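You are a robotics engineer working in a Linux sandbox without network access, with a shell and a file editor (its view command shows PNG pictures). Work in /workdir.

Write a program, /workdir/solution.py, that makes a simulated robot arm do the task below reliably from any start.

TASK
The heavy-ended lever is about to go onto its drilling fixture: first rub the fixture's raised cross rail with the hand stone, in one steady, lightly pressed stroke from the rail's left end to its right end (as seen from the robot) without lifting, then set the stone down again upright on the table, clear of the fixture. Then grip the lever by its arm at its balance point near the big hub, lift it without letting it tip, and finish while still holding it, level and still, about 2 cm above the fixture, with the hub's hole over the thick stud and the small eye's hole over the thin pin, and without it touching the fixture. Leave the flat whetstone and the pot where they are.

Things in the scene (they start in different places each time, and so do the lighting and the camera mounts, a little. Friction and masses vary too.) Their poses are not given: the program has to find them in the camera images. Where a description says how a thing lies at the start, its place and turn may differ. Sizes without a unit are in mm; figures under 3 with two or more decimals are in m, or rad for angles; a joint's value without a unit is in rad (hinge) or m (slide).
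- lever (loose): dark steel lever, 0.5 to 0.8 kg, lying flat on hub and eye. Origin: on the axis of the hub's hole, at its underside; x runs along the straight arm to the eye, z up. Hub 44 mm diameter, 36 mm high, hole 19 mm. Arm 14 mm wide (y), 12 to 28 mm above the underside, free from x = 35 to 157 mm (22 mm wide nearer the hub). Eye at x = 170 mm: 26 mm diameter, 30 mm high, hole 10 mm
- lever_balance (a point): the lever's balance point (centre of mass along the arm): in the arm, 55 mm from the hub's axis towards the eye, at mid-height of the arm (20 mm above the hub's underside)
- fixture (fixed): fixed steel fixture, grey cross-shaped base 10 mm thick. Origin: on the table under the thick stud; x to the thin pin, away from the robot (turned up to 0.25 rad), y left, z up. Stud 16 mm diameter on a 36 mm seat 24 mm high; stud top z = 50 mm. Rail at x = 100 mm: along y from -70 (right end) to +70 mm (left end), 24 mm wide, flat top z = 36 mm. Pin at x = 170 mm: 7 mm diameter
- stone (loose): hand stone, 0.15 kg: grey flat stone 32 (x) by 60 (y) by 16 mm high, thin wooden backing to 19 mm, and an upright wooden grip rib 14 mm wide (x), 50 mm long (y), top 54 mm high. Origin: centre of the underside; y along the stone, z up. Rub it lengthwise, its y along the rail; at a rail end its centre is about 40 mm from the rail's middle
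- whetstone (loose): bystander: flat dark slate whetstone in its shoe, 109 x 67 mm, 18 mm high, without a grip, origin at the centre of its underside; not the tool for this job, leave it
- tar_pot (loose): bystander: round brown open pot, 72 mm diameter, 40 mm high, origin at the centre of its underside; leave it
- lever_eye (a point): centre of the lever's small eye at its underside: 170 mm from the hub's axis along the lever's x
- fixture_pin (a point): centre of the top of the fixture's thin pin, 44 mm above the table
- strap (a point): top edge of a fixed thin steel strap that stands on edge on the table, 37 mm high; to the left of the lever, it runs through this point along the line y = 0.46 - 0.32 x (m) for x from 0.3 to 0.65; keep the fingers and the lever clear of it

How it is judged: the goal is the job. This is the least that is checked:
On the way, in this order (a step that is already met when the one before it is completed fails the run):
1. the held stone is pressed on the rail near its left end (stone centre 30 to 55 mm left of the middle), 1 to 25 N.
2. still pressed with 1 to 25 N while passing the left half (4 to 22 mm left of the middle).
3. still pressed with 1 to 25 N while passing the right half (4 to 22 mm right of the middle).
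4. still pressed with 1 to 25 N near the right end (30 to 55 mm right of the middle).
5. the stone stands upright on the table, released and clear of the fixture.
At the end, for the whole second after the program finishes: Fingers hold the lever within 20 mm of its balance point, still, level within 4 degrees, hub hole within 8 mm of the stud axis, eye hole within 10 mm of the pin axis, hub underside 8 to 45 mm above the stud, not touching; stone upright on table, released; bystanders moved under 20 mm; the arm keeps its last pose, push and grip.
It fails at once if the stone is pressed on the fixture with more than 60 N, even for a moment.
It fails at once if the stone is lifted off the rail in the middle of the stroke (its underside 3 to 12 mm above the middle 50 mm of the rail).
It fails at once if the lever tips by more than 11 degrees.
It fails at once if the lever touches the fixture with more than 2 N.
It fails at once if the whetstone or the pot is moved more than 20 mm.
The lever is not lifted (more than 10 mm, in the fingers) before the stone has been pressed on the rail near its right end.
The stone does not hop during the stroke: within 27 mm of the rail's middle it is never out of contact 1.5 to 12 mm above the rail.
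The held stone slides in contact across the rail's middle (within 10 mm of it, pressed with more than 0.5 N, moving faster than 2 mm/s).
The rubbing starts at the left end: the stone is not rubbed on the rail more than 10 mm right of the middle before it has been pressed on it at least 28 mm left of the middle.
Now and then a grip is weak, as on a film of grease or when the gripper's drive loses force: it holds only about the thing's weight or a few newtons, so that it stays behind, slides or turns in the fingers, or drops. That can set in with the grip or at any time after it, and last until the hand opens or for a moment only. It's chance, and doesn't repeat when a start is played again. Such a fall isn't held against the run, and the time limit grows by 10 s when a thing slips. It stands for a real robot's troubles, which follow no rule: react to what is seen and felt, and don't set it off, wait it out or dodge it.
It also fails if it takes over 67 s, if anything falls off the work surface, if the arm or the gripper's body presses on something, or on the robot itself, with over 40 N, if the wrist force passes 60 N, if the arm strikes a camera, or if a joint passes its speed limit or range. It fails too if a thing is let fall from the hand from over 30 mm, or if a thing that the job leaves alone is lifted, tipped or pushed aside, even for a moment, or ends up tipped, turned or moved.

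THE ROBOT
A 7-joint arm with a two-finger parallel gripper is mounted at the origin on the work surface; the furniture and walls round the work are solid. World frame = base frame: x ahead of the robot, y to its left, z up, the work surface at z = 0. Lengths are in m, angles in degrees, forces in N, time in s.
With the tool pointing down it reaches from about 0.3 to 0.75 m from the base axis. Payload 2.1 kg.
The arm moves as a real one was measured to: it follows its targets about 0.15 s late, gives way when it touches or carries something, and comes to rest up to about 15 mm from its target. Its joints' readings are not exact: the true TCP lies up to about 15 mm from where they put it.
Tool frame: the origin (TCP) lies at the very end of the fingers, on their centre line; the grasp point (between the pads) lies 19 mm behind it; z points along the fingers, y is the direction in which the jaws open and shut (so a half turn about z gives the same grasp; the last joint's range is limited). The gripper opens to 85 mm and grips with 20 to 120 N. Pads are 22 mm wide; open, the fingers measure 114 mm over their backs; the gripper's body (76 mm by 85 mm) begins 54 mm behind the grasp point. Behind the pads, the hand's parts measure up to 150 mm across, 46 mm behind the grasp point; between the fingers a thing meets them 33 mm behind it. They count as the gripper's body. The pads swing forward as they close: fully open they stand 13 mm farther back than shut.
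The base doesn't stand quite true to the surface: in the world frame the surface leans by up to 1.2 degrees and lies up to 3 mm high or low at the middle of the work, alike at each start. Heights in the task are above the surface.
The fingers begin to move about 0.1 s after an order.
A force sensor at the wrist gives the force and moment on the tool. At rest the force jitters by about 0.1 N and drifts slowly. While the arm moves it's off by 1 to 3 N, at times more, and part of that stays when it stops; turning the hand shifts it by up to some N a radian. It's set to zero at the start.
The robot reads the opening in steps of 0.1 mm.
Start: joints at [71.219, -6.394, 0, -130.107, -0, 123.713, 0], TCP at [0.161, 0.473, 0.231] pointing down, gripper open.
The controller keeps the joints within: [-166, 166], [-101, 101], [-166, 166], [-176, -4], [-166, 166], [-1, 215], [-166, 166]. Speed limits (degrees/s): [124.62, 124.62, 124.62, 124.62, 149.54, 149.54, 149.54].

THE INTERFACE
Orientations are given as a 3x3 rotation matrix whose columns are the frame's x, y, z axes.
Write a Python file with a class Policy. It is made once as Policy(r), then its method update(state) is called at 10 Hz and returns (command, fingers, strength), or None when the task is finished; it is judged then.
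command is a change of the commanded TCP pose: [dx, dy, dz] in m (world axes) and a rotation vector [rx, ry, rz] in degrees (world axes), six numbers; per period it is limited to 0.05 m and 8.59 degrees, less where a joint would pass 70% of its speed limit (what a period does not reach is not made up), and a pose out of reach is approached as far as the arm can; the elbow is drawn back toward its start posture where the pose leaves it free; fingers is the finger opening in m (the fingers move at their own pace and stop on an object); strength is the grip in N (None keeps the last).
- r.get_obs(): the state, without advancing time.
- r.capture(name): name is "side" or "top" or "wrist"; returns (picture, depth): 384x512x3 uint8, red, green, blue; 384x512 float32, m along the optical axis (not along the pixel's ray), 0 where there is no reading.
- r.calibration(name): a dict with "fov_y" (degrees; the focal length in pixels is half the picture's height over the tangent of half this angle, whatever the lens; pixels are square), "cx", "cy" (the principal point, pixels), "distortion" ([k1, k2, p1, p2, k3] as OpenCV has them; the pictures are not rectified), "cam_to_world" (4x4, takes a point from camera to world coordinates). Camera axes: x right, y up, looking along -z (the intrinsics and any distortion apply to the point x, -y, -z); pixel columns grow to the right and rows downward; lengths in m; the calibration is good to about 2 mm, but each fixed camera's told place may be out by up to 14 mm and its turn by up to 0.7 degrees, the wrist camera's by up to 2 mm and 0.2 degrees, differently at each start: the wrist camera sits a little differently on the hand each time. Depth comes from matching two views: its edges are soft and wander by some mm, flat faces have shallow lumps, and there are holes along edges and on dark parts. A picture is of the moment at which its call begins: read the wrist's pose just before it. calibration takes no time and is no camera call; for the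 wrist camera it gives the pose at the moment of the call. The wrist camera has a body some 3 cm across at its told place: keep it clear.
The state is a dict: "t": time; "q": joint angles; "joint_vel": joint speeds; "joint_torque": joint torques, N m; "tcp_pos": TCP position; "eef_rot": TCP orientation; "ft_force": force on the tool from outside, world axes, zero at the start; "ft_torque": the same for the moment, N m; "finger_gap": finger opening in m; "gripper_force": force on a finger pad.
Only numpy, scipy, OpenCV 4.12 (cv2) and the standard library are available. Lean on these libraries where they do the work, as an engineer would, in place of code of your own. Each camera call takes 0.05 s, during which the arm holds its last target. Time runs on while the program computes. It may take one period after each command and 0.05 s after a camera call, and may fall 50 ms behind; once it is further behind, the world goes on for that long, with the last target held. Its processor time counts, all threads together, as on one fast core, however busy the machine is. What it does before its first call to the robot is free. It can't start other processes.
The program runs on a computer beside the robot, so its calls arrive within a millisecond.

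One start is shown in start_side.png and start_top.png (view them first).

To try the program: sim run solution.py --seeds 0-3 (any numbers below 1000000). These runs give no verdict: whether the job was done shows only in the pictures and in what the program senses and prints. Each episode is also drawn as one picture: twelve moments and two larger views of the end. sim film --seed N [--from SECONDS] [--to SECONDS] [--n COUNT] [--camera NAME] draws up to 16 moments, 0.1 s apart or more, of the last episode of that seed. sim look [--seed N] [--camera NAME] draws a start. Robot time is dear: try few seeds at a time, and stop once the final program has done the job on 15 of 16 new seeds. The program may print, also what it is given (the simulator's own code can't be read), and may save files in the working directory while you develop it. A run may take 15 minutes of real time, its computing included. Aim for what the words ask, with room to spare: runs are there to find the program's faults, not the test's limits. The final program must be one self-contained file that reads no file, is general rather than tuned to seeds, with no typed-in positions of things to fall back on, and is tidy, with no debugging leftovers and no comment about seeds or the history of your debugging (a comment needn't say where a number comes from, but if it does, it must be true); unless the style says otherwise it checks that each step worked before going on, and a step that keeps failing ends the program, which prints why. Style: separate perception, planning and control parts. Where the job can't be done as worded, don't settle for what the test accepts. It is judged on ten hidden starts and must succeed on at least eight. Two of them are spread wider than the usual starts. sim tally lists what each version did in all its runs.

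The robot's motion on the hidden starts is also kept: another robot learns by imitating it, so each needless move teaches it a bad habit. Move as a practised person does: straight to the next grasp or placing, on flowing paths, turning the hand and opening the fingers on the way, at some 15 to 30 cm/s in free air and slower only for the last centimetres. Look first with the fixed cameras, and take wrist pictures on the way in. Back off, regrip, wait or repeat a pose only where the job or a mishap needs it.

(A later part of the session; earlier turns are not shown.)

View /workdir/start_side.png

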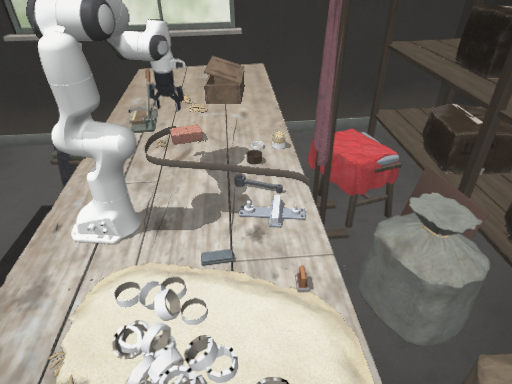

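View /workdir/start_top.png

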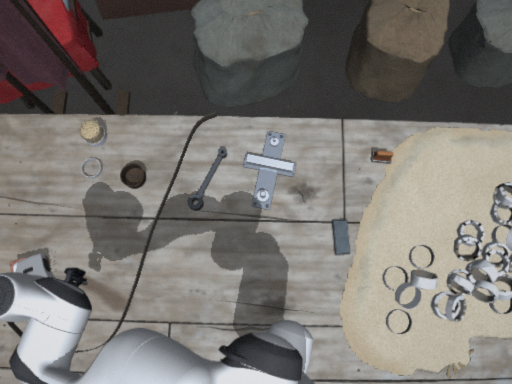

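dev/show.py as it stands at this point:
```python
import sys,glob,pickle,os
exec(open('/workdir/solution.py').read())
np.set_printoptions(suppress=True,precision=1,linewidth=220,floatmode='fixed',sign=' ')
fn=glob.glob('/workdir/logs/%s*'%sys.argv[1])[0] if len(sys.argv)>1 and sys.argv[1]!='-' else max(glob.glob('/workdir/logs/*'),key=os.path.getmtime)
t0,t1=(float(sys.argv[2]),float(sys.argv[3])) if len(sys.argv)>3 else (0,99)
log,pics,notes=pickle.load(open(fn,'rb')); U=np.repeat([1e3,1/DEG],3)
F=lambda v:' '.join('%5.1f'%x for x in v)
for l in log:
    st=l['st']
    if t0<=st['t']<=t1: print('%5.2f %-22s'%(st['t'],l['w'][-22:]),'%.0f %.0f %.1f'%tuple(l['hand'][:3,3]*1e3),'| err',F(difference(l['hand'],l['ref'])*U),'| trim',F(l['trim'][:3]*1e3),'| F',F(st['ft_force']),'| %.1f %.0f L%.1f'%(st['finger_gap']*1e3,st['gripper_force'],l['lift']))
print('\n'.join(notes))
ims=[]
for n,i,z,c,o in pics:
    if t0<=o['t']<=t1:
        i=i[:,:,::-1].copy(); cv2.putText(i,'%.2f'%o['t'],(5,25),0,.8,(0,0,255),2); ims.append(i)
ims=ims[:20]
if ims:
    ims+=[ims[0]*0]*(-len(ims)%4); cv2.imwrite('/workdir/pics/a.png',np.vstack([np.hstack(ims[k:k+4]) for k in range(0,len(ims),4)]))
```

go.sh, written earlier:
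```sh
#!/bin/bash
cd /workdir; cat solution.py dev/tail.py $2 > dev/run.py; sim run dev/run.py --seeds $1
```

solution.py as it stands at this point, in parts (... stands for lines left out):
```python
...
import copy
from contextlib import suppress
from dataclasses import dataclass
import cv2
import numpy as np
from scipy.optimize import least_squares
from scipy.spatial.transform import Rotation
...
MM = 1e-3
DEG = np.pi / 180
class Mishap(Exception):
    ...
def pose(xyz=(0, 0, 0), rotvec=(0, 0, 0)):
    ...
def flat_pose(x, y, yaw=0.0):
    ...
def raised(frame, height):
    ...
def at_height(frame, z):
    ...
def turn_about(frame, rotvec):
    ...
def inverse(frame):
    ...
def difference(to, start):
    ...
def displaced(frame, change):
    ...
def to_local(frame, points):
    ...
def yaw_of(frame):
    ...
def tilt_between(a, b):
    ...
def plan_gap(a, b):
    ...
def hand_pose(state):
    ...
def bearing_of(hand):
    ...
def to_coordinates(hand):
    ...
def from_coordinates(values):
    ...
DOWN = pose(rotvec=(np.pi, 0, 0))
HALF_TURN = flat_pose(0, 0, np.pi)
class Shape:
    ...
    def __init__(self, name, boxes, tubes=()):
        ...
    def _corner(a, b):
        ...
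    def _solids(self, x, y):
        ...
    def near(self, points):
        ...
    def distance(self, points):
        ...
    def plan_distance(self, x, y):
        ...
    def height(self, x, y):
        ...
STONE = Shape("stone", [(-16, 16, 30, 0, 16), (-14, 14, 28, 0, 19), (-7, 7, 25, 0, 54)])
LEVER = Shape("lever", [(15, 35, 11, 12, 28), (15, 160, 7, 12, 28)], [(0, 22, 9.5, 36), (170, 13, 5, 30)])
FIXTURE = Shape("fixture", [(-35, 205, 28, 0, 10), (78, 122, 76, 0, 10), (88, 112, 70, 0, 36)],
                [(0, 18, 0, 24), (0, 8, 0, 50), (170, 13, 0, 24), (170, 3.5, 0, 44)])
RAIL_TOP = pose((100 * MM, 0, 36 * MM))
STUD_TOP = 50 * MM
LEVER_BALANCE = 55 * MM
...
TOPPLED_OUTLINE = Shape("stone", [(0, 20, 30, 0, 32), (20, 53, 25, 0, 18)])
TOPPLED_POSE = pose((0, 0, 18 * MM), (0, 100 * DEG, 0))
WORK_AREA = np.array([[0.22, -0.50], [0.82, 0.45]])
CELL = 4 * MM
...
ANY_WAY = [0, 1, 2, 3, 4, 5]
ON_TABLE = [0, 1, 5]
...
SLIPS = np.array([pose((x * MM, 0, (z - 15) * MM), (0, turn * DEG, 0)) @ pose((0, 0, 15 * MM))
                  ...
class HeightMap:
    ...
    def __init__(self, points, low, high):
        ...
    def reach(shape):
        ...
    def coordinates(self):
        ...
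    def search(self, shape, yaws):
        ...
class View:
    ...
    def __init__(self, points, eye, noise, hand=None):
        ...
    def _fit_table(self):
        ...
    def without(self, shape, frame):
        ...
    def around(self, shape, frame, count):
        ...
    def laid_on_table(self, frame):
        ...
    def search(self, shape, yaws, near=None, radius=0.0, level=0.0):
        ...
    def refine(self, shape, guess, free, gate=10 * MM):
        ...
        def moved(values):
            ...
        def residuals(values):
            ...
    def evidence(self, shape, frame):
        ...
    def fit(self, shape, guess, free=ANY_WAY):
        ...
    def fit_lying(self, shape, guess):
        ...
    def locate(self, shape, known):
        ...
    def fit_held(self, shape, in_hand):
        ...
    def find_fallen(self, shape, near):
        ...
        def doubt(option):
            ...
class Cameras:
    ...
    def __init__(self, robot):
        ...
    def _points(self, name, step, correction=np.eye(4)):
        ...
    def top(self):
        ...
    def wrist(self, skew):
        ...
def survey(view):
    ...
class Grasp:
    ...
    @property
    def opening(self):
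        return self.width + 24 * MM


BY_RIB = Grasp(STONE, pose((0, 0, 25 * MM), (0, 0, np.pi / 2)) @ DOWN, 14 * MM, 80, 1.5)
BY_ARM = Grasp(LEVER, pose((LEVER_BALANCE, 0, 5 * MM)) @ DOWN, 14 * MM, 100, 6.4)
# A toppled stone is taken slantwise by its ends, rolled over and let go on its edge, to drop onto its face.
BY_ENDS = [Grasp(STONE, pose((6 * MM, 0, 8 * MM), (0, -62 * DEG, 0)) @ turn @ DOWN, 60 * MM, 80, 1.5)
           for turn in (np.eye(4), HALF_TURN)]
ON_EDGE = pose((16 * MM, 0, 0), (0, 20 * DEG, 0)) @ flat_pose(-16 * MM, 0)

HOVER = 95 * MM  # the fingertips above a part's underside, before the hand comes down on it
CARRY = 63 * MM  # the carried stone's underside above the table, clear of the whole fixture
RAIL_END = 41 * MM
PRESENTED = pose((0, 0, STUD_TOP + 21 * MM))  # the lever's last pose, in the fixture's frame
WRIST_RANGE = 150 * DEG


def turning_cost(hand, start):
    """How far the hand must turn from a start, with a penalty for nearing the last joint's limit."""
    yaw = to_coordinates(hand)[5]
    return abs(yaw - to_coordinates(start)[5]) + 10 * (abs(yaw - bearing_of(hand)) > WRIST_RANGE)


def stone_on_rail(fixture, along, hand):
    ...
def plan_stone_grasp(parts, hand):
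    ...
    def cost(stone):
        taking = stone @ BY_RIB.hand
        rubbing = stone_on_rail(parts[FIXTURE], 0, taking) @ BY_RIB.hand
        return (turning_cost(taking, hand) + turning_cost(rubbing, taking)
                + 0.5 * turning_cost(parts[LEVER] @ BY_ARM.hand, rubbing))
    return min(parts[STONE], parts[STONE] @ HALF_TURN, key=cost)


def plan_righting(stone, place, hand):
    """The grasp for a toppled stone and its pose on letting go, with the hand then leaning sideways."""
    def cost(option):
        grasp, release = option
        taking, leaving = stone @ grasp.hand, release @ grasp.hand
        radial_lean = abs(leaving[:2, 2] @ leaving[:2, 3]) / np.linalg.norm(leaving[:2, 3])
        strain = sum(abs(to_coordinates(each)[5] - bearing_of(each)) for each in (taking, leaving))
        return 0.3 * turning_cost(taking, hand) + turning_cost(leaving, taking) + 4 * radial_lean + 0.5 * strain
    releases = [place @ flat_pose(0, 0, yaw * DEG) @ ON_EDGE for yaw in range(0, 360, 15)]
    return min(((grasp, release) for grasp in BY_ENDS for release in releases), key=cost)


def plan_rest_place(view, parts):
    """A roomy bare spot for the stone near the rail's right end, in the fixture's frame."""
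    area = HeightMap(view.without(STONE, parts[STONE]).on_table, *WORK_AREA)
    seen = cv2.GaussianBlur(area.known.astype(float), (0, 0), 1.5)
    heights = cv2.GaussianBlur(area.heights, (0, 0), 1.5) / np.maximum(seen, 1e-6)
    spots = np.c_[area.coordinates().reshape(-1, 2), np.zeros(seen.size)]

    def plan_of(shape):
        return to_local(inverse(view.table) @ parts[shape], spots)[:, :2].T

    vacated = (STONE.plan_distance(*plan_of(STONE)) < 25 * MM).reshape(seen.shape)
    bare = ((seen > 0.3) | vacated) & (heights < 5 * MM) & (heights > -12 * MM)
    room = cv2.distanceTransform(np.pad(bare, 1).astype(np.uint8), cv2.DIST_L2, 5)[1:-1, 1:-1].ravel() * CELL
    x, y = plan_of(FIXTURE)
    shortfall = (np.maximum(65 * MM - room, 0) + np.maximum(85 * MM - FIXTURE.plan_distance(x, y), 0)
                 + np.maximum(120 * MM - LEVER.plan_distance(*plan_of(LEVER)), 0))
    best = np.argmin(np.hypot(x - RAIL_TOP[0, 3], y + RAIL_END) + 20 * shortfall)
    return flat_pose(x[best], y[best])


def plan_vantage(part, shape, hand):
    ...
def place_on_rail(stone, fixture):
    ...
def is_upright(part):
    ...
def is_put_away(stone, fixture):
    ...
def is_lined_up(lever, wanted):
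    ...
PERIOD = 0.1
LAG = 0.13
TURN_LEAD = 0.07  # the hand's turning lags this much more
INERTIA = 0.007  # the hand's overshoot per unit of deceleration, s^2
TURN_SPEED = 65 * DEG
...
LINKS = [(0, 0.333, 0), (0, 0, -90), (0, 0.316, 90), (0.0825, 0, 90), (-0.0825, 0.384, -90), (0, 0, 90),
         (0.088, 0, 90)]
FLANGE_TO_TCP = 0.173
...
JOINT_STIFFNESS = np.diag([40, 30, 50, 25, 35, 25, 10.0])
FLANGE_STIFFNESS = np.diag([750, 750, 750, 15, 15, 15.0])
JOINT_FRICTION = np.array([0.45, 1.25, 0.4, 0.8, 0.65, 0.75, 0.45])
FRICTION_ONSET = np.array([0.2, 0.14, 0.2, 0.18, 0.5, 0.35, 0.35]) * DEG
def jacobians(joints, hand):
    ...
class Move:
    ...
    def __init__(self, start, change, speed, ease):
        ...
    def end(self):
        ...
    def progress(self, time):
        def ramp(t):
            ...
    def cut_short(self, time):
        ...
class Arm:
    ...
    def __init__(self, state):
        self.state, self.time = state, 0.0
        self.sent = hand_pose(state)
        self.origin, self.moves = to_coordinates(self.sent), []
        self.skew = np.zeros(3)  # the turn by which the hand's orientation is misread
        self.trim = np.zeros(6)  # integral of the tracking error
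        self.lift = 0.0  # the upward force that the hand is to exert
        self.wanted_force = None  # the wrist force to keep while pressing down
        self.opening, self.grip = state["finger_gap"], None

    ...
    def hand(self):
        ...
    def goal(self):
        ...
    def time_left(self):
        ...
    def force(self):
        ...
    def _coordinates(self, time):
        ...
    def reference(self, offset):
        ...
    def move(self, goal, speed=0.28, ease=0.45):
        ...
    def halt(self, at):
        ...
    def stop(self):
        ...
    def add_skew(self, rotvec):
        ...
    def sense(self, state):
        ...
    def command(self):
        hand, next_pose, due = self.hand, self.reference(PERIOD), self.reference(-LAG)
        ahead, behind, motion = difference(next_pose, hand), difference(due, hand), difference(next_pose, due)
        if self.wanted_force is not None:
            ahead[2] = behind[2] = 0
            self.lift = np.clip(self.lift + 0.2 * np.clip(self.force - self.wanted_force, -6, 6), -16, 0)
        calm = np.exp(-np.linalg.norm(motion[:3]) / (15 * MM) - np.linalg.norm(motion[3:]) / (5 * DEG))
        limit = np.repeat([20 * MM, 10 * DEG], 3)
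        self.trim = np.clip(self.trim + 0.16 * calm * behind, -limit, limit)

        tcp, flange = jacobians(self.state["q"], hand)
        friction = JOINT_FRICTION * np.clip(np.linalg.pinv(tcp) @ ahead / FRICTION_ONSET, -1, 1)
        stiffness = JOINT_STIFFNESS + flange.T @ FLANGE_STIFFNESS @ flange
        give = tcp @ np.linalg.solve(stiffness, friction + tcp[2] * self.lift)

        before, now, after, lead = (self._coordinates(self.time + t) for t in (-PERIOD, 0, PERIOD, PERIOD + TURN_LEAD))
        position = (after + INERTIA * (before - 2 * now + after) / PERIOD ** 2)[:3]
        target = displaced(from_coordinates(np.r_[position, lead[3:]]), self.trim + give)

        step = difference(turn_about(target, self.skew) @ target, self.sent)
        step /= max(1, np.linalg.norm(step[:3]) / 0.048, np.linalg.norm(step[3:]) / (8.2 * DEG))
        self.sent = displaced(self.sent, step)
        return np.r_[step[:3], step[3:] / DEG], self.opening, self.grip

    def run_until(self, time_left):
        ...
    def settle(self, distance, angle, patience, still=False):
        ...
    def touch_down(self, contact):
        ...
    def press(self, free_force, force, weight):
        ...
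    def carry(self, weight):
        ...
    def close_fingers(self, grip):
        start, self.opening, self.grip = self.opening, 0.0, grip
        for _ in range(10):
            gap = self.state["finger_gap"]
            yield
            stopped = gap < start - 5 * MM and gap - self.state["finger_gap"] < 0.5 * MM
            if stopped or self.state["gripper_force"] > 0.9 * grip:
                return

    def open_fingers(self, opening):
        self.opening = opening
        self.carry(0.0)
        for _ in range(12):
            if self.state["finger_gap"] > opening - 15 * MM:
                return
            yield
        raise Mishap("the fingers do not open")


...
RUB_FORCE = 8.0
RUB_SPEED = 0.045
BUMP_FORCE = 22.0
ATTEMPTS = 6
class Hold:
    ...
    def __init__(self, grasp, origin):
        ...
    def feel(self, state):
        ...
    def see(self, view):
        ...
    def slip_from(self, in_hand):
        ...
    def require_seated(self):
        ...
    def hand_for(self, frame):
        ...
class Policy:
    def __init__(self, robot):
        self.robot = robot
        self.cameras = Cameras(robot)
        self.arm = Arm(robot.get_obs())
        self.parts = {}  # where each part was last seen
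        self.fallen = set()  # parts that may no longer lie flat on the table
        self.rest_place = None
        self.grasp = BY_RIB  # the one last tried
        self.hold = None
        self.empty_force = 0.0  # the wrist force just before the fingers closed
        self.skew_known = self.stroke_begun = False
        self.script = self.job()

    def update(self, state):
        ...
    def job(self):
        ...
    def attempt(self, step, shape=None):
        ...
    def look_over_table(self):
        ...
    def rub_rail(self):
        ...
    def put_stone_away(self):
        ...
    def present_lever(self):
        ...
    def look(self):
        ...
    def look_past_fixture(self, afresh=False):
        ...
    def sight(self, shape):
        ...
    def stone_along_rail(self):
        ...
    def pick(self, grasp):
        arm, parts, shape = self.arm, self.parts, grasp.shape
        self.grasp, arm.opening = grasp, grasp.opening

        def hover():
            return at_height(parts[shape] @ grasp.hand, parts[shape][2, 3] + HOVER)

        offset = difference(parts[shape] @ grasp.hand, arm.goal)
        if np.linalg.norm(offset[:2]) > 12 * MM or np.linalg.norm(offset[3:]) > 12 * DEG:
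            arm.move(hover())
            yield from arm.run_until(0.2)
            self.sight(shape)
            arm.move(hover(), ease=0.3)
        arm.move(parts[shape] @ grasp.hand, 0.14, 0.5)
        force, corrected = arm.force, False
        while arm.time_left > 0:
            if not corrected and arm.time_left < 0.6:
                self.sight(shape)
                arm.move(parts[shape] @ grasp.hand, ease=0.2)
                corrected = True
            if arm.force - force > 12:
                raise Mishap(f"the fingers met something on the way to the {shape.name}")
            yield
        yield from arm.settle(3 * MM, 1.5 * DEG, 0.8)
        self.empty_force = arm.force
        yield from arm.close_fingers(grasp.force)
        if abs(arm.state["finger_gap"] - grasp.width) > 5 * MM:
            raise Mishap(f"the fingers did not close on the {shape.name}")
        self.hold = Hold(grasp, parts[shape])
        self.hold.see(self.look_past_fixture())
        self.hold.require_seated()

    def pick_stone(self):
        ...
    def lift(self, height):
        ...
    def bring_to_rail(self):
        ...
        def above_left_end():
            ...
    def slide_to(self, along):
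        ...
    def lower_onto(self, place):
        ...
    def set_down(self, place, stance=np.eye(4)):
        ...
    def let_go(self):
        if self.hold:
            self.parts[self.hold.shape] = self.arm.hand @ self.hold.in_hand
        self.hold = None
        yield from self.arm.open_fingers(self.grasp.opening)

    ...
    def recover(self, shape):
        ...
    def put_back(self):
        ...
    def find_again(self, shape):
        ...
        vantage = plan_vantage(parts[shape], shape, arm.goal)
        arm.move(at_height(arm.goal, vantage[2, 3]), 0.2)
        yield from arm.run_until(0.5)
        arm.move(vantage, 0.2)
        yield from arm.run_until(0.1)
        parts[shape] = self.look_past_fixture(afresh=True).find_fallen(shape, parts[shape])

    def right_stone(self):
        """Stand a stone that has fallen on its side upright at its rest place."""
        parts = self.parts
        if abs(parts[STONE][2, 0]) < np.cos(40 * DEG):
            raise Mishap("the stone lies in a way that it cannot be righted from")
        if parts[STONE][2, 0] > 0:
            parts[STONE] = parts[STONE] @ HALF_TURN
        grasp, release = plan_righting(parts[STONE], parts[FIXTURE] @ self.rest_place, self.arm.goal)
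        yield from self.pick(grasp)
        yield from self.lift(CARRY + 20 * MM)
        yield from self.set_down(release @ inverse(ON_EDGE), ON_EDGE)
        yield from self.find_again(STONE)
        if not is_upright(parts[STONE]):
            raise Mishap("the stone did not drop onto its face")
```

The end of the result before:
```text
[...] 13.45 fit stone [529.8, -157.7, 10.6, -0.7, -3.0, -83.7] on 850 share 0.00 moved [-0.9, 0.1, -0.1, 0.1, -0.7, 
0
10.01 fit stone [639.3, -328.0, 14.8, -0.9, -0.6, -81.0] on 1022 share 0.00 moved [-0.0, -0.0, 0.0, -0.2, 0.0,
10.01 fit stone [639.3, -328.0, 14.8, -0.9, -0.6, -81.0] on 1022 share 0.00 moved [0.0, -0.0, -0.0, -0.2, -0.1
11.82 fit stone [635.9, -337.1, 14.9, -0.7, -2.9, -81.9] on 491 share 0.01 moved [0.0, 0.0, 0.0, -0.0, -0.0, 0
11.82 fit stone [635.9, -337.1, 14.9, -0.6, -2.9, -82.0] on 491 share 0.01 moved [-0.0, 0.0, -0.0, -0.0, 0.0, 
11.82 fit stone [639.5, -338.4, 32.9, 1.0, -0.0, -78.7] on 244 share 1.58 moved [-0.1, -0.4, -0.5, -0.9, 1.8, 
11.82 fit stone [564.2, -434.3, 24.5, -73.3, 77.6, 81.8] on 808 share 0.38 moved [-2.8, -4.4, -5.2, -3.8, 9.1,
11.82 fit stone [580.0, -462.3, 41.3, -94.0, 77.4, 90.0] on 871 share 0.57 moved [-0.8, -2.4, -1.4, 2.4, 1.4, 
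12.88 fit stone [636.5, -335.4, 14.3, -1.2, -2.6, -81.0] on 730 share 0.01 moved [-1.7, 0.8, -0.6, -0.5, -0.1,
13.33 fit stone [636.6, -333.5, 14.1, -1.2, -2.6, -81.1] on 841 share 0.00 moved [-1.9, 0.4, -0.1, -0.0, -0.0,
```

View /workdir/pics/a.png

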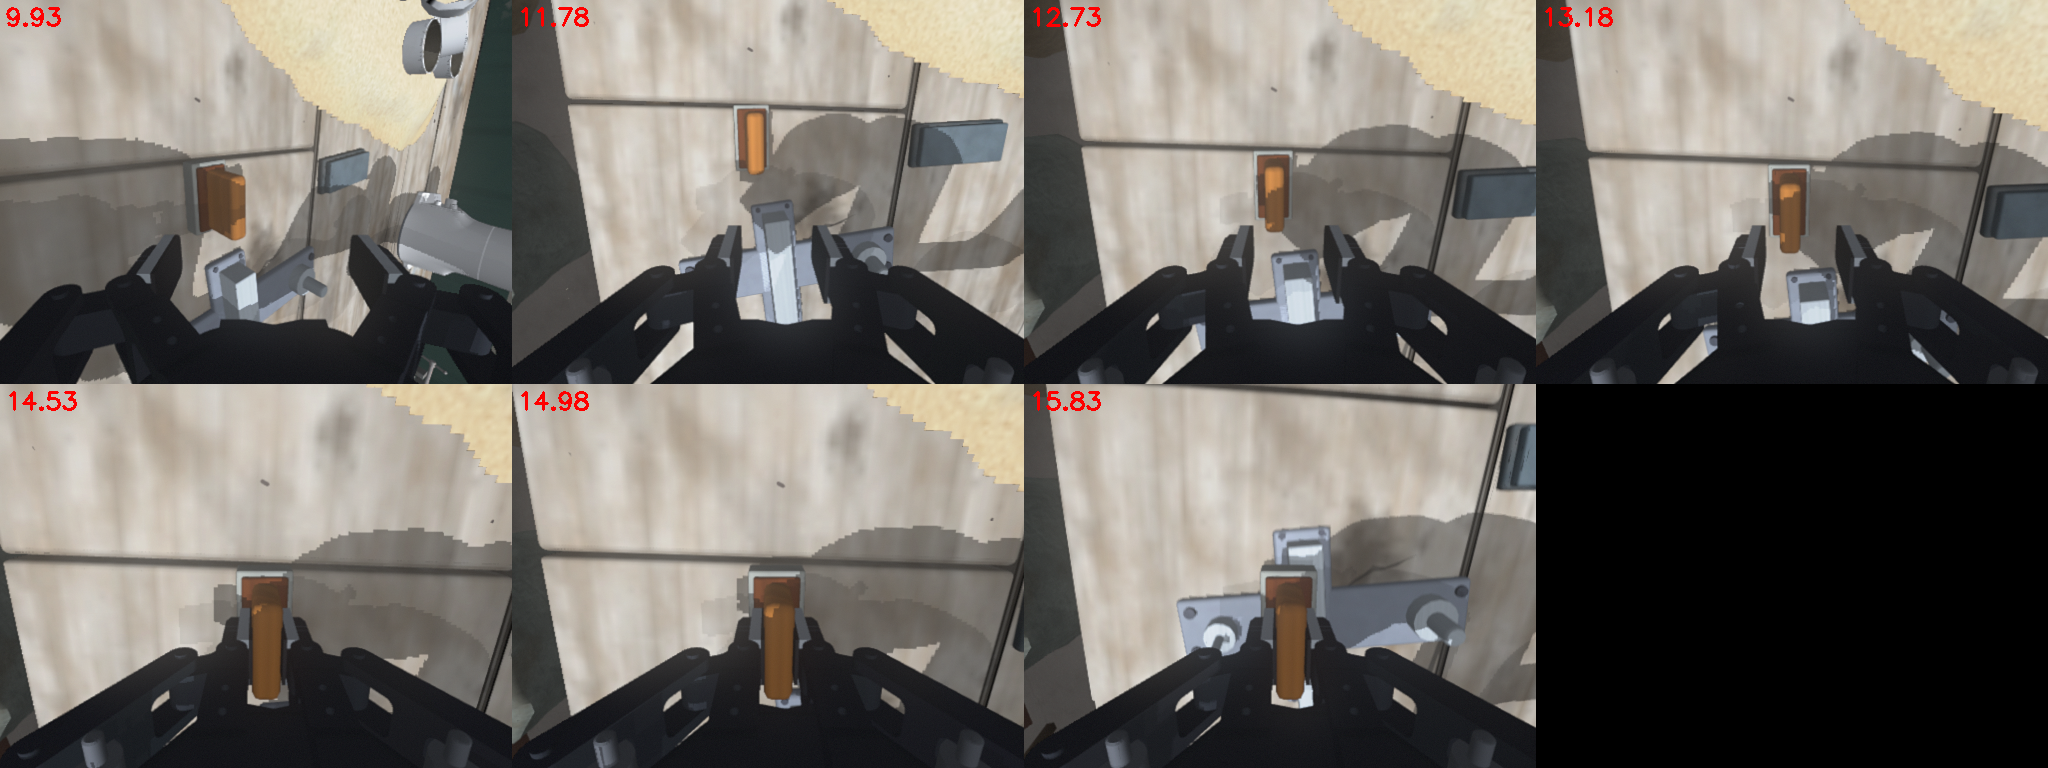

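```bash
cd /workdir; sed -i 's/(0, -62 \* DEG, 0)/(0, -67 * DEG, 0)/; s/(0, 20 \* DEG, 0)) @ flat_pose(-16/(0, 28 * DEG, 0)) @ flat_pose(-16/' solution.py
cat > dev/topple.py <<'E'

_B2=Policy
class Policy(_B2):
    tipped=False
    def rub_rail(s):
        if not s.tipped:
            s.tipped=True; arm=s.arm
            # push the rib over sideways with shut fingers
            st=s.parts[STONE]=plan_stone_grasp(s.parts,arm.goal); arm.opening=0.0
            arm.move(raised(st@BY_RIB.hand,.07)); yield from arm.run_until(0); s.sight(STONE); st=s.parts[STONE]
            P=lambda x,z: st@pose((SIDE*x*MM,0,(z-25)*MM))@BY_RIB.hand
            arm.move(P(-26,80)); yield from arm.run_until(0.1)
            arm.move(P(-26,42),.12); yield from arm.run_until(0)
            arm.move(P(36,36),.12); yield from arm.run_until(0)
            arm.move(P(36,90)); yield from arm.run_until(0)
            raise Mishap('[test] stone pushed over')
        yield from super().rub_rail()
E
cat > dev/top.sh <<'E'
cd /workdir; (echo "SIDE=$2"; cat dev/topple.py) > dev/case.py; dev/go.sh $1 dev/case.py
E
bash dev/top.sh 1,4 1;  bash dev/top.sh 1 -1
```

```text
seed 1: ran (30.1 s, 0.65 s of it while the program computed)
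  peaks (forces smoothed over 0.04 s; joint_speed as a share of its limit): {'wrist_N': 8.42, 'joint_speed': 0.6}
  printed:
    8.1 s, rub rail: [test] stone pushed over.
    Done: the rail is rubbed and the lever is held over the fixture.
    log 216859842_2058 skew [-1.4 -1.2  2.3] held in fixture frame [1.0, -0.5, 69.7, 0.0, -0.2, 0.2]
seed 4: ran (29.33 s, 1.63 s of it while the program computed)
  peaks (forces smoothed over 0.04 s; joint_speed as a share of its limit): {'wrist_N': 5.41, 'joint_speed': 0.74}
  printed:
    8.0 s, rub rail: [test] stone pushed over.
    14.6 s, rub rail: the fingers did not close on the stone.
    18.4 s, rub rail: the stone is not where it was expected.
    21.5 s, rub rail: the stone is not where it was expected.
    24.7 s, rub rail: the stone is not where it was expected.
    28.0 s, rub rail: the stone is not where it was expected.
    Giving up: 'rub rail' failed 6 times, at last because the stone is not where it was expected.
    log 216862760_2059 skew [0. 0. 0.] held in fixture frame None
seed 1 drawn, picture: /workdir/pics/film_33_1.png
seed 4 drawn, picture: /workdir/pics/film_33_4.png
2 run
seed 1: ran (31.78 s, 0.78 s of it while the program computed)
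  peaks (forces smoothed over 0.04 s; joint_speed as a share of its limit): {'wrist_N': 8.29, 'joint_speed': 0.6}
  printed:
    8.1 s, rub rail: [test] stone pushed over.
    12.4 s, rub rail: the grip on the stone has lost its force.
    12.6 s, rub rail: the stone has left the fingers.
    Done: the rail is rubbed and the lever is held over the fixture.
    log 216946028_2096 skew [-1.4 -1.2  2.2] held in fixture frame [1.3, -1.0, 69.6, -0.0, -0.2, 0.3]
seed 1 drawn, picture: /workdir/pics/film_34_1.png
1 run
```

```bash
cd /workdir; python3 dev/show.py 216946028 11.5 14 | cut -c1-150 | grep -v "fit f"| awk '$1>11.4&&$1<15'; python3 dev/show.py 216862760 9.5 19 | cut -c1-150 | awk '$1>9.4&&$1<18.5' | awk 'NR%3==0||/fit st/'
```

View /workdir/pics/a.png

View /workdir/pics/film_33_4.png

```text
11.58 b_rail/pick_stone/pick 583 -272 39.4 | err  -3.7   0.7   0.4  -0.2   0.3   0.1 | trim  -1.2  -0.1   2.0 | F  -1.0  -0.3  -0.5 | 38.0 0 L0.0
11.68 one/pick/close_fingers 584 -272 38.1 | err  -2.8  -0.1   0.2  -0.2   0.2   0.0 | trim  -0.8  -0.1   1.9 | F  -1.0  -0.7  -0.3 | 38.0 0 L0.0
11.78 one/pick/close_fingers 584 -273 38.2 | err  -2.1  -0.2   0.3  -0.2   0.1   0.0 | trim  -0.4  -0.1   1.9 | F  -0.6  -0.4  -0.1 | 38.0 0 L0.0
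11.88 one/pick/close_fingers 585 -272 38.1 | err  -1.7  -0.1   0.2  -0.2   0.1   0.0 | trim  -0.2  -0.1   1.8 | F  -0.9  -0.3   0.1 | 24.7 0 L0.0
11.98 ub_rail/lift/run_until 586 -273 38.3 | err  -0.8  -0.2   0.4  -0.2   0.0   0.1 | trim  -0.1  -0.0   1.8 | F   0.5  -1.3   0.1 | 12.8 78 L1.5
12.13 ub_rail/lift/run_until 586 -273 38.2 | err  -0.6  -0.3   0.3  -0.2   0.0   0.1 | trim   0.0  -0.0   1.8 | F  -1.6  -0.2   1.1 | 12.8 78 L1.5
12.23 ub_rail/lift/run_until 586 -273 38.7 | err  -0.1  -0.5  -0.3  -0.2  -0.0   0.1 | trim   0.0   0.0   1.8 | F  -1.2  -0.0  -1.5 | 13.4 41 L1.5
12.33 ub_rail/lift/run_until 588 -274 41.9 | err   1.5  -1.2  -1.7  -0.3  -0.3   0.1 | trim  -0.0   0.1   1.8 | F  -0.4  -0.9  -1.9 | 13.8 12 L1.5
12.43 ver/put_back/run_until 589 -274 50.1 | err   2.3  -1.5  -2.1  -0.3  -0.4   0.0 | trim  -0.1   0.1   1.9 | F  -0.8  -0.9  -1.2 | 13.8 9 L1.5
12.53 ver/put_back/run_until 589 -274 62.3 | err   2.7  -1.5  -1.2  -0.3  -0.5   0.0 | trim  -0.2   0.2   1.9 | F  -1.0  -0.7   0.1 | 13.7 7 L1.5
12.63 er/let_go/open_fingers 589 -274 74.4 | err   2.7  -1.4   0.3  -0.3  -0.5  -0.0 | trim  -0.5   0.3   1.9 | F  -0.8  -0.4   1.4 | 3.5 0 L0.0
12.73 er/let_go/open_fingers 589 -273 82.6 | err   2.2  -1.1   1.5  -0.3  -0.5  -0.0 | trim  -0.7   0.4   1.7 | F  -1.0  -0.9   1.7 | 0.0 0 L0.0
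12.83 er/let_go/open_fingers 588 -273 85.1 | err   1.3  -0.6   1.0  -0.2  -0.3  -0.0 | trim  -1.0   0.5   1.6 | F  -0.9  -0.3   0.8 | 13.4 0 L0.0
12.93 b_rail/pick_stone/pick 587 -272 84.6 | err   0.2  -0.1   0.2  -0.1  -0.1  -0.0 | trim  -1.0   0.5   1.6 | F  -0.5  -0.2   0.2 | 28.3 0 L0.0
13.08 b_rail/pick_stone/pick 587 -272 84.6 | err   0.1  -0.0   0.1  -0.1  -0.1  -0.1 | trim  -1.0   0.5   1.5 | F  -0.7  -0.4   0.1 | 38.0 0 L0.0
13.18 b_rail/pick_stone/pick 586 -272 83.9 | err  -0.2   0.0   0.0  -0.0  -0.0  -0.1 | trim  -1.0   0.5   1.5 | F  -0.6  -0.2   0.7 | 38.0 0 L0.0
13.28 b_rail/pick_stone/pick 585 -272 81.1 | err  -1.5   0.5  -0.3   0.1   0.2  -0.1 | trim  -0.9   0.5   1.6 | F  -0.4   0.1   0.6 | 38.0 0 L0.0
13.38 b_rail/pick_stone/pick 585 -272 72.5 | err  -2.8   0.9  -0.2   0.1   0.3  -0.1 | trim  -0.8   0.5   1.6 | F  -0.9   0.1   0.3 | 38.0 0 L0.0
13.53 b_rail/pick_stone/pick 585 -272 64.7 | err  -3.3   1.0   0.7   0.1   0.3  -0.1 | trim  -0.6   0.4   1.5 | F  -1.1  -0.3  -0.2 | 38.0 0 L0.0
13.63 b_rail/pick_stone/pick 586 -273 57.1 | err  -3.4   1.0   2.2   0.1   0.3  -0.1 | trim  -0.5   0.4   1.4 | F  -0.6  -0.8   0.2 | 38.0 0 L0.0
13.73 b_rail/pick_stone/pick 587 -273 48.4 | err  -3.4   1.0   1.5   0.1   0.3  -0.1 | trim  -0.2   0.3   1.3 | F  -0.8  -0.3  -0.3 | 38.0 0 L0.0
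13.83 b_rail/pick_stone/pick 588 -273 41.6 | err  -2.9   0.8   0.1   0.1   0.3  -0.1 | trim   0.2   0.2   1.3 | F  -0.3  -0.6  -0.9 | 38.0 0 L0.0
13.93 one/pick/close_fingers 589 -274 38.1 | err  -2.0   0.4  -0.6   0.1   0.2  -0.1 | trim   0.5   0.1   1.4 | F  -0.9  -0.3  -0.2 | 38.0 0 L0.0
11.98 fit stone INHAND on 1057 share 0.00 moved [0.5, 2.6, -0.1, 0.4, -0.0, 0.0]
12.93 fit stone [586.0, -274.2, 38.0, -29.3, 9.7, -49.3] on 304 share 2.38 moved [2.5, -2.0, -4.0, -7.0, -6.9, -2.6]
12.93 fit stone [591.6, -274.9, 13.2, -1.2, -2.0, -30.2] on 937 share 0.00 moved [-0.0, -0.0, 0.0, 0.1, -0.0, 0.1]
13.38 fit stone [591.9, -274.8, 13.0, -1.5, -2.3, -30.0] on 1031 share 0.00 moved [0.2, 0.2, -0.1, -0.2, -0.4, 0.1]
14.23 fit stone INHAND on 1081 share 0.00 moved [-0.2, 1.2, 0.6, -0.3, 0.0, -0.0]
14.68 fit stone INHAND on 1091 share 0.00 moved [1.2, 0.0, -0.2, 0.1, 0.0, 0.0]
10.02 t_stone/pick/run_until 603 -248 170.8 | err  -2.4  -0.0   1.9   0.3   0.1  -0.5 | trim  -1.7   0.0   2.8 | F  -0.7  -0.9  -0.0 | 51.2 0 L0.0
10.32 t_stone/pick/run_until 605 -255 165.0 | err  -4.7   3.3   2.7   0.4   0.0  -0.8 | trim  -1.6  -0.0   2.8 | F  -0.1   0.2  -0.9 | 83.9 0 L0.0
10.62 t_stone/pick/run_until 611 -266 156.2 | err  -4.8   2.4   1.5   0.4  -0.1  -0.7 | trim  -1.5  -0.0   2.8 | F  -0.3   1.1   0.4 | 83.9 0 L0.0
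10.92 t_stone/pick/run_until 615 -279 150.8 | err  -6.3   0.3   3.7   0.1   0.0  -0.6 | trim  -1.5  -0.1   2.7 | F  -0.0   1.9   0.1 | 83.9 0 L0.0
11.22 t_stone/pick/run_until 615 -285 140.1 | err -12.0   5.0   0.5   1.3  -1.0   3.3 | trim  -1.3  -0.1   2.7 | F   1.0   2.5   1.2 | 84.0 0 L0.0
11.52 t_stone/pick/run_until 597 -283 128.6 | err -35.9  17.6  -3.5   2.4  -2.8   4.3 | trim  -0.2  -0.6   2.8 | F   1.2   3.5  -0.1 | 84.0 0 L0.0
11.87 stone/right_stone/pick 591 -283 122.1 | err -44.4  23.3  -5.5   2.2  -3.9   4.7 | trim   9.9  -5.8   3.7 | F   1.4   3.1   1.6 | 84.0 0 L0.0
12.17 stone/right_stone/pick 586 -283 103.3 | err -48.4  21.3  -1.1   1.2  -1.9   3.6 | trim  13.0  -7.3   3.9 | F   1.1   3.5   2.4 | 84.0 0 L0.0
12.52 stone/right_stone/pick 584 -284 60.0 | err -49.6  19.5   4.3   0.7  -1.1   3.5 | trim  16.1  -8.5   3.8 | F   1.6   2.9   1.7 | 84.0 0 L0.0
12.82 stone/right_stone/pick 583 -285 28.3 | err -50.7  18.6   0.2   0.3  -1.1   3.3 | trim  20.0 -13.9   3.5 | F   1.8   3.7   0.4 | 84.0 0 L0.0
13.12 ight_stone/pick/settle 582 -289 27.1 | err -51.8  14.2   1.1  -0.1  -1.3   2.4 | trim  20.0 -20.0   3.0 | F   1.7   3.6   0.7 | 84.0 0 L0.0
13.42 ight_stone/pick/settle 579 -294 24.9 | err -55.3   9.7  -1.2  -0.1  -1.2   1.1 | trim  20.0 -20.0   3.3 | F   1.5   3.8   1.1 | 84.0 0 L0.0
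13.72 ight_stone/pick/settle 579 -293 24.5 | err -55.0  10.7  -1.5  -0.4  -1.2   0.6 | trim  20.0 -20.0   4.0 | F   1.5   3.6   1.1 | 84.0 0 L0.0
14.02 one/pick/close_fingers 579 -293 24.1 | err -55.2  10.7  -2.0  -0.4  -1.2   0.3 | trim  20.0 -20.0   4.8 | F   1.6   3.6   1.3 | 71.7 0 L0.0
14.32 one/pick/close_fingers 579 -292 23.8 | err -55.4  10.8  -2.2  -0.4  -1.2   0.2 | trim  20.0 -20.0   5.9 | F   1.7   3.7   0.9 | 26.4 0 L0.0
14.62 er/let_go/open_fingers 577 -291 24.3 | err -57.4  11.9  -1.7  -0.2  -0.8   0.1 | trim  20.0 -20.0   6.8 | F   1.7   3.5   1.4 | 0.0 0 L0.0
14.92 er/let_go/open_fingers 575 -291 24.8 | err -59.0  12.8  -1.3  -0.0  -0.5  -0.0 | trim  20.0 -20.0   7.5 | F   1.9   3.5   1.1 | 28.3 0 L0.0
15.22 r/find_again/run_until 574 -290 25.0 | err -60.0  13.3  -1.0   0.1  -0.3  -0.1 | trim  20.0 -20.0   8.0 | F   1.6   3.5   1.0 | 72.3 0 L0.0
15.57 r/find_again/run_until 576 -288 30.0 | err -58.2  15.1  -4.0   0.3  -0.6  -0.3 | trim  20.0 -20.0   8.2 | F   1.5   3.2  -0.3 | 84.0 0 L0.0
15.87 r/find_again/run_until 577 -289 81.9 | err -57.3  14.3  -3.2   0.2  -0.9  -0.5 | trim  20.0 -20.0   8.3 | F   2.6   2.6   1.7 | 84.0 0 L0.0
16.17 r/find_again/run_until 579 -290 137.9 | err -54.6  13.7  -6.2  -0.2  -2.3  -0.5 | trim  20.0 -20.0   8.4 | F   1.7   3.7   1.4 | 84.0 0 L0.0
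16.47 r/find_again/run_until 613 -303 188.2 | err -28.8   1.0  18.3  -2.6  -5.5   0.3 | trim  20.0 -20.0   8.4 | F  -0.4   3.2  -1.4 | 84.0 0 L0.0
16.77 r/find_again/run_until 656 -318 256.4 | err  -0.1 -11.7  86.4  -5.9  -9.1   0.9 | trim  20.0 -19.7   5.9 | F   1.6   4.0   4.2 | 84.0 0 L0.0
17.07 r/find_again/run_until 627 -308 166.9 | err -44.4   0.8  -3.1  -3.4   1.3   0.1 | trim  20.0 -19.4   4.3 | F  -0.1   4.3  -4.0 | 84.0 0 L0.0
17.62 t_stone/pick/run_until 610 -295 165.1 | err -64.7  14.5  -2.7  -2.1   2.6   0.0 | trim  20.0 -20.0   4.5 | F   0.1   3.1   0.4 | 84.0 0 L0.0
17.92 t_stone/pick/run_until 595 -286 154.2 | err -66.6  22.4  -0.8   0.4   1.8   0.1 | trim  20.0 -20.0   4.5 | F   0.7   4.3   0.7 | 84.0 0 L0.0
18.22 t_stone/pick/run_until 580 -289 138.6 | err -66.3  17.9  -1.6   0.9   1.7   0.0 | trim  20.0 -20.0   4.6 | F   2.0   3.0   0.5 | 84.0 0 L0.0
9.51 fit fixture [456.4, -56.5, 1.9, -1.8, -1.5, -10.0] on 494 share 0.01 moved [-1.9, 7.7, -0.0, 0.0, 0.0, -0.4]
9.51 fit stone [645.0, -307.3, 16.3, -1.2, -7.4, -7.7] on 359 share 0.56 moved [0.3, 0.0, -0.0, 0.2, -0.2, -0.2]
9.51 fit stone [645.0, -307.3, 16.3, -1.2, -7.4, -7.7] on 359 share 0.56 moved [0.3, 0.1, -0.1, 0.3, -0.3, -0.2]
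9.51 fit stone [629.0, -305.0, 33.5, 5.9, 101.6, -7.3] on 821 share 0.02 moved [-0.0, 0.0, 0.0, 0.0, 0.0, 0.0]
9.51 fit stone [632.6, -302.5, 47.1, 5.8, 101.7, -7.5] on 506 share 1.36 moved [-0.3, 0.2, 0.1, 0.1, 0.4, -0.0]
11.62 fit stone [627.2, -302.6, 33.5, 7.0, 100.9, -7.5] on 543 share 0.00 moved [0.4, 2.1, -2.1, 0.8, -0.6, 0.7]
12.27 fit stone [627.4, -302.3, 33.5, 6.6, 101.2, -6.6] on 166 share 0.00 moved [-0.0, 0.4, 0.1, -0.9, 0.3, 0.2]
15.22 fit fixture [455.4, -50.6, 2.9, -1.5, -1.5, -10.7] on 725 share 0.00 moved [-2.7, -0.6, 0.0, 0.0, -0.0, 2.9]
17.17 fit stone [643.1, -306.7, 16.5, -13.9, 3.8, 171.6] on 362 share 0.64 moved [-0.1, -0.1, -0.1, -0.2, 0.7, -0.5]
17.17 fit stone [641.7, -309.0, 21.0, 2.0, 15.9, 172.6] on 335 share 0.90 moved [0.0, 0.1, -0.1, -0.3, 0.1, -0.1]
17.17 fit stone [627.3, -305.3, 33.3, 6.1, 101.3, -7.4] on 795 share 0.00 moved [-0.0, -0.0, -0.0, 0.0, 0.0, 0.0]
17.17 fit stone [630.2, -305.6, 46.7, 6.0, 101.0, -7.3] on 520 share 1.22 moved [-0.1, 0.0, 0.0, -0.0, 0.1, 0.0]
18.42 fit fixture [456.0, -52.5, 2.9, -1.5, -1.6, -10.6] on 3326 share 0.00 moved [-1.7, -2.3, 0.0, -0.0, -0.0, 3.0]
```

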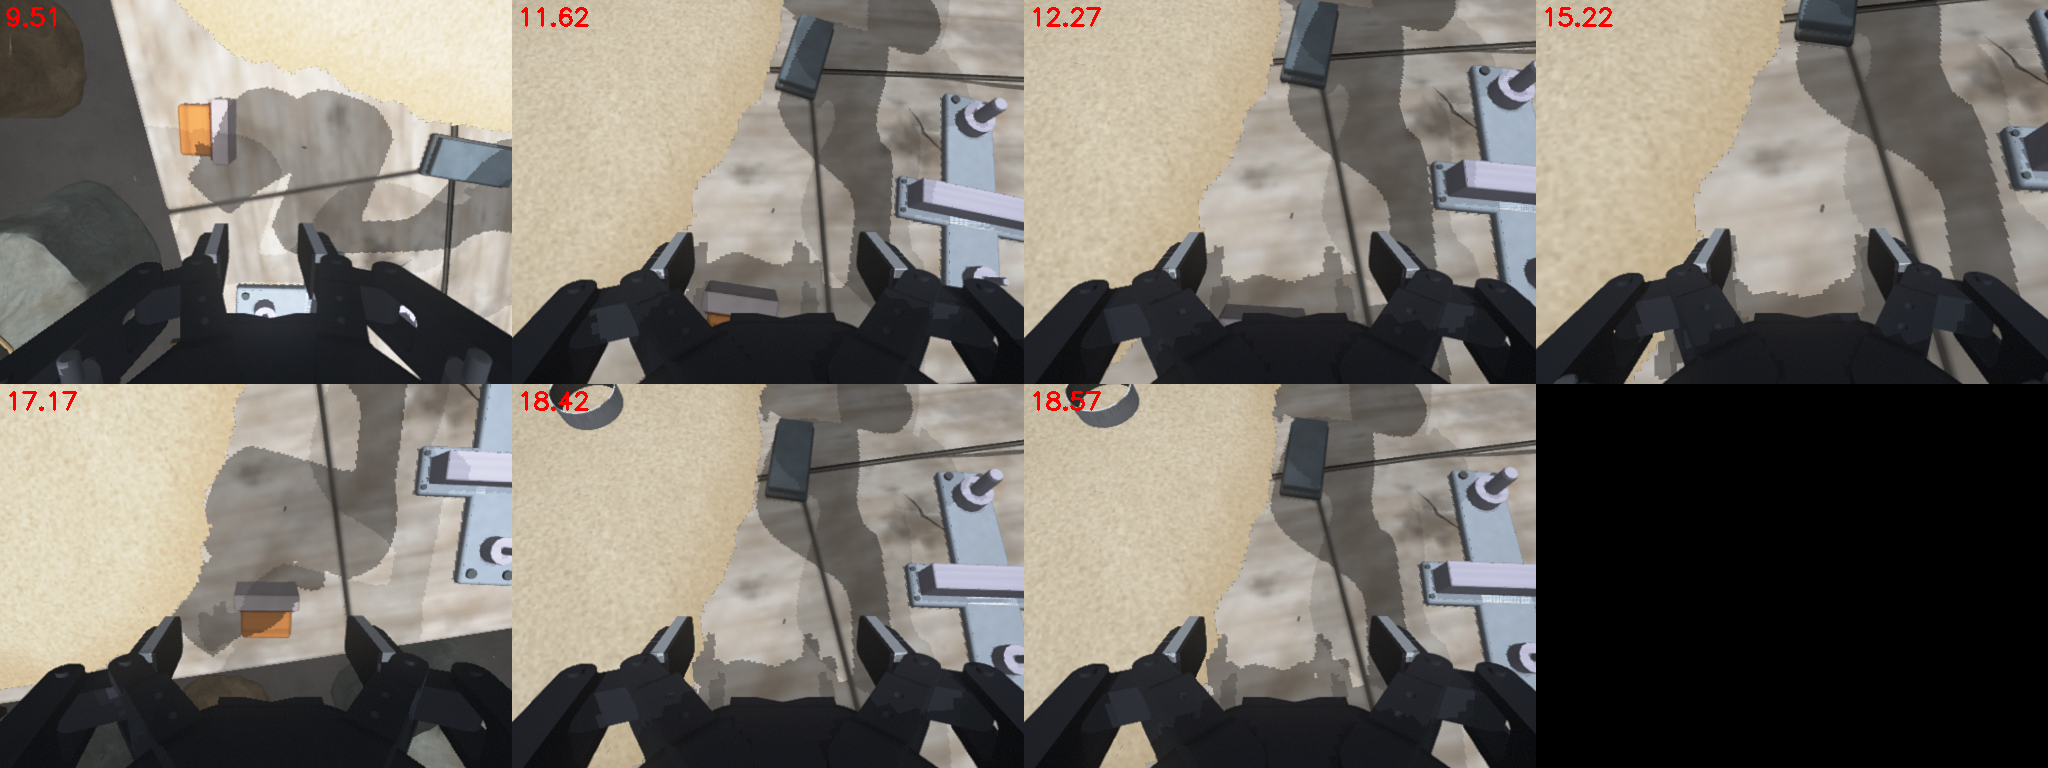

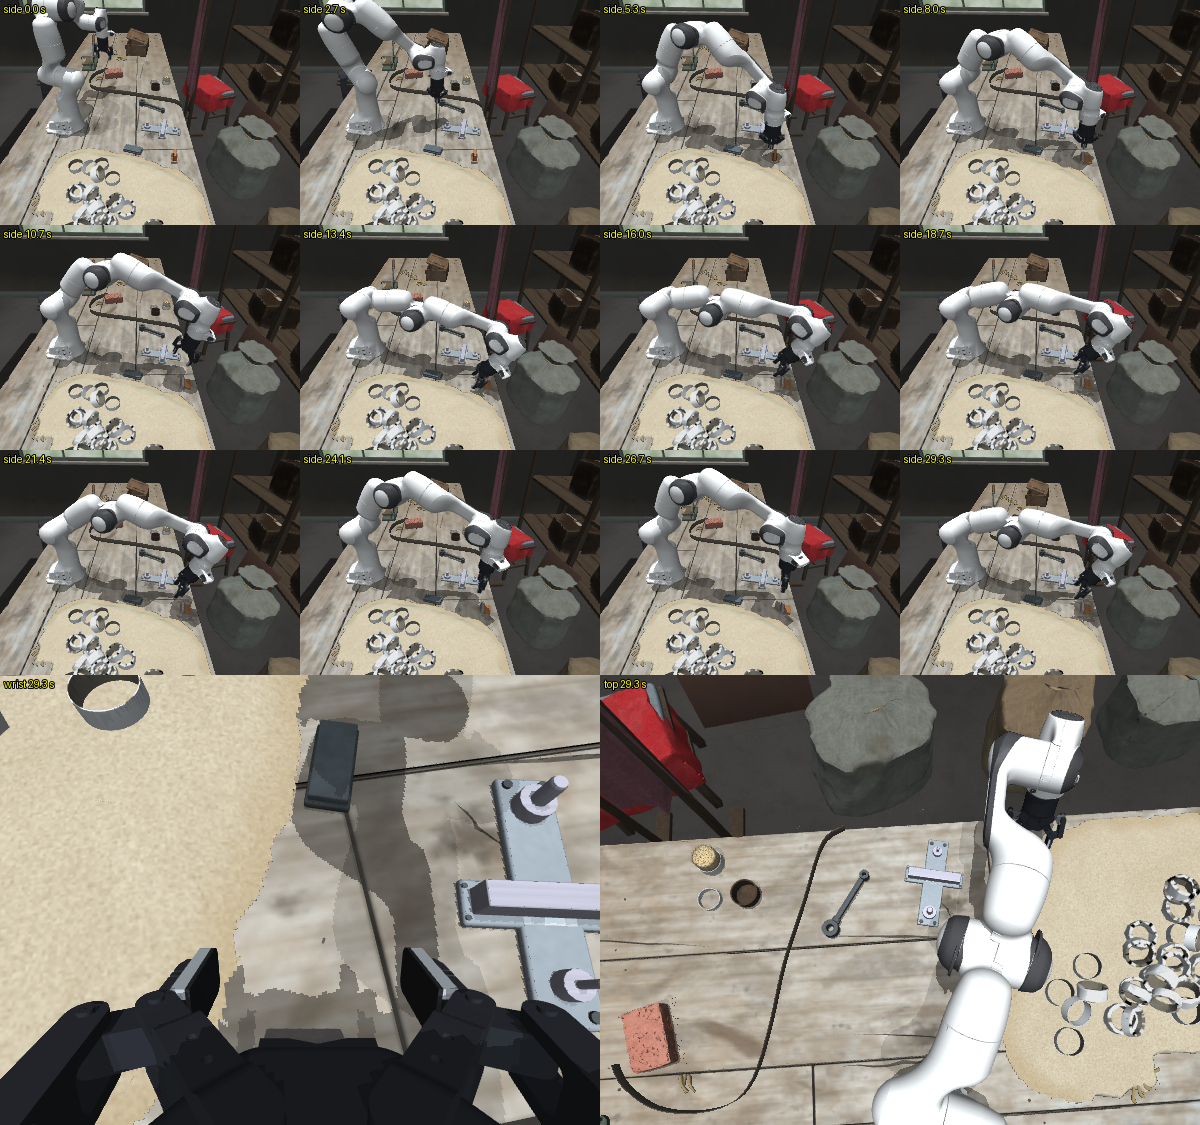

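```bash
cd /workdir; python3 - <<'E'
s=open('solution.py').read()
def rep(a,b):
    global s
    assert s.count(a)==1,(s.count(a),a)
    s=s.replace(a,b)
def between(a,b,new):
    global s
    i=s.index(a); j=s.index(b,i) if b else len(s); s=s[:i]+new+s[j:]
between('# A toppled stone is taken','ON_EDGE =','''# A toppled stone is taken slantwise by its ends, rolled over and let go on its edge, to drop onto its face.
# Where the arm cannot lean the hand that way, the stone is first taken from above and turned round.
SLANTWISE, FROM_ABOVE = (
    [Grasp(STONE, pose((x * MM, 0, 9 * MM), (0, -slant * DEG, 0)) @ turn @ DOWN, 60 * MM, 80, 1.5)
     for turn in (np.eye(4), HALF_TURN)] for x, slant in ((6, 67), (12, 100)))
''')
between('def plan_righting','def plan_rest_place','''def outward_lean(hand):
    """The sine of the hand's lean away from the robot's base."""
    return -hand[:2, 2] @ hand[:2, 3] / np.linalg.norm(hand[:2, 3])


def can_lean(hand):
    """Whether the wrist is then neither out of reach nor nearly straight."""
    return np.linalg.norm((hand @ [0, 0, -WRIST_TO_TCP, 1])[:2]) < REACH and outward_lean(hand) > -0.4


def plan_righting(stone, place, hand):
    """The next grasp on a toppled stone, and the place and stance in which to let it go."""
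    rolling = can_lean(stone @ SLANTWISE[0].hand)
    grasps, stance = (SLANTWISE, ON_EDGE) if rolling else (FROM_ABOVE, TOPPLED_POSE)

    def cost(option):
        grasp, spot = option
        taking, leaving = stone @ grasp.hand, spot @ stance @ grasp.hand
        strain = sum(abs(to_coordinates(each)[5] - bearing_of(each)) for each in (taking, leaving))
        return (0.3 * turning_cost(taking, hand) + turning_cost(leaving, taking) + 0.5 * strain
                + 4 * abs(outward_lean(spot @ stance @ SLANTWISE[0].hand)))
    spots = [place @ flat_pose(0, 0, yaw * DEG) for yaw in range(0, 360, 15)]
    return *min(((grasp, spot) for grasp in grasps for spot in spots), key=cost), stance


''')
rep('WRIST_RANGE = 150 * DEG\n','WRIST_RANGE = 150 * DEG\nWRIST_TO_TCP = 0.28\nREACH = 0.74  # of the wrist, in plan\n')
between('    def right_stone',None,'''    def right_stone(self):
        """Stand a stone that has fallen on its side upright at its rest place."""
        parts = self.parts
        for _ in range(2):
            if abs(parts[STONE][2, 0]) < np.cos(40 * DEG):
                raise Mishap("the stone lies in a way that it cannot be righted from")
            if parts[STONE][2, 0] > 0:
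                parts[STONE] = parts[STONE] @ HALF_TURN
            grasp, place, stance = plan_righting(parts[STONE], parts[FIXTURE] @ self.rest_place, self.arm.goal)
            yield from self.pick(grasp)
            yield from self.lift(CARRY + 20 * MM)
            yield from self.set_down(place, stance)
            yield from self.find_again(STONE)
            if is_upright(parts[STONE]):
                return
        raise Mishap("the stone did not drop onto its face")
''')
rep('''        limit = np.repeat([20 * MM, 10 * DEG], 3)
        self.trim = np.clip(self.trim + 0.16 * calm * behind, -limit, limit)
''','''        blocked = self.force > 14 or np.linalg.norm(self.state["ft_force"]) > 25
        if not blocked:
            self.trim += 0.16 * calm * behind
''')
rep("# integral of the tracking error","# integral of the tracking error; it also makes up for clipped commands")
rep('''        yield from arm.settle(3 * MM, 1.5 * DEG, 0.8)
''','''        yield from arm.settle(3 * MM, 1.5 * DEG, 1.0)
        if plan_gap(arm.hand, arm.goal) > 10 * MM:
            raise Mishap(f"the hand cannot reach the {shape.name}")
''')
rep("        self.grasp, arm.opening = grasp, grasp.opening\n","        arm.opening = grasp.opening\n")
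rep("        self.grasp = BY_RIB  # the one last tried\n","")
rep("yield from self.arm.open_fingers(self.grasp.opening)","yield from self.arm.open_fingers()")
rep('''self.opening, self.grip = state["finger_gap"], None''','''self.opening, self.shut, self.grip = state["finger_gap"], False, None''')
rep("step[3:] / DEG], self.opening, self.grip","step[3:] / DEG], 0.0 if self.shut else self.opening, self.grip")
rep("start, self.opening, self.grip = self.opening, 0.0, grip","self.shut, self.grip = True, grip")
rep("gap < start - 5 * MM","gap < self.opening - 5 * MM")
rep('''open_fingers(self, opening):
        self.opening = opening
''','''open_fingers(self):
        self.shut = False
''')
rep('''> opening - 15 * MM''','''> self.opening - 15 * MM''')
open('solution.py','w').write(s)
E
sed -i 's/P(-26,42),.12/P(-26,48),.12/; s/P(36,36),.12/P(40,44),.2,.2/; s/P(36,90)/P(40,90)/; s/raise Mishap/arm.opening=.038; raise Mishap/' dev/topple.py
bash dev/top.sh 4,2 1;  bash dev/top.sh 7 -1
```

```text
seed 4: ran (49.53 s, 1.68 s of it while the program computed)
  peaks (forces smoothed over 0.04 s; joint_speed as a share of its limit): {'wrist_N': 8.13, 'joint_speed': 0.55}
  printed:
    7.6 s, rub rail: [test] stone pushed over.
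    30.1 s, rub rail: the grip on the stone has lost its force.
    Done: the rail is rubbed and the lever is held over the fixture.
    log 217099065_2189 skew [-1.3 -1.   3.8] held in fixture frame [0.1, -0.2, 69.8, 0.1, -0.2, 0.4]
seed 2: ran (27.57 s, 0.72 s of it while the program computed)
  peaks (forces smoothed over 0.04 s; joint_speed as a share of its limit): {'wrist_N': 8.49, 'joint_speed': 0.59}
  printed:
    7.1 s, rub rail: [test] stone pushed over.
    Done: the rail is rubbed and the lever is held over the fixture.
    log 217059395_2190 skew [-1.3 -0.6  2.4] held in fixture frame [0.6, -0.3, 71.0, -0.1, -0.1, 0.2]
seed 2 drawn, picture: /workdir/pics/film_36_2.png
seed 4 drawn, picture: /workdir/pics/film_36_4.png
2 run
seed 7: ran (29.69 s, 0.84 s of it while the program computed)
  peaks (forces smoothed over 0.04 s; joint_speed as a share of its limit): {'wrist_N': 8.93, 'joint_speed': 0.47}
  printed:
    7.3 s, rub rail: [test] stone pushed over.
    Done: the rail is rubbed and the lever is held over the fixture.
    log 217164628_2229 skew [-1.2 -0.4  1.5] held in fixture frame [3.3, -0.1, 70.6, 0.1, -0.4, 0.1]
seed 7 drawn, picture: /workdir/pics/film_37_7.png
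1 run
```

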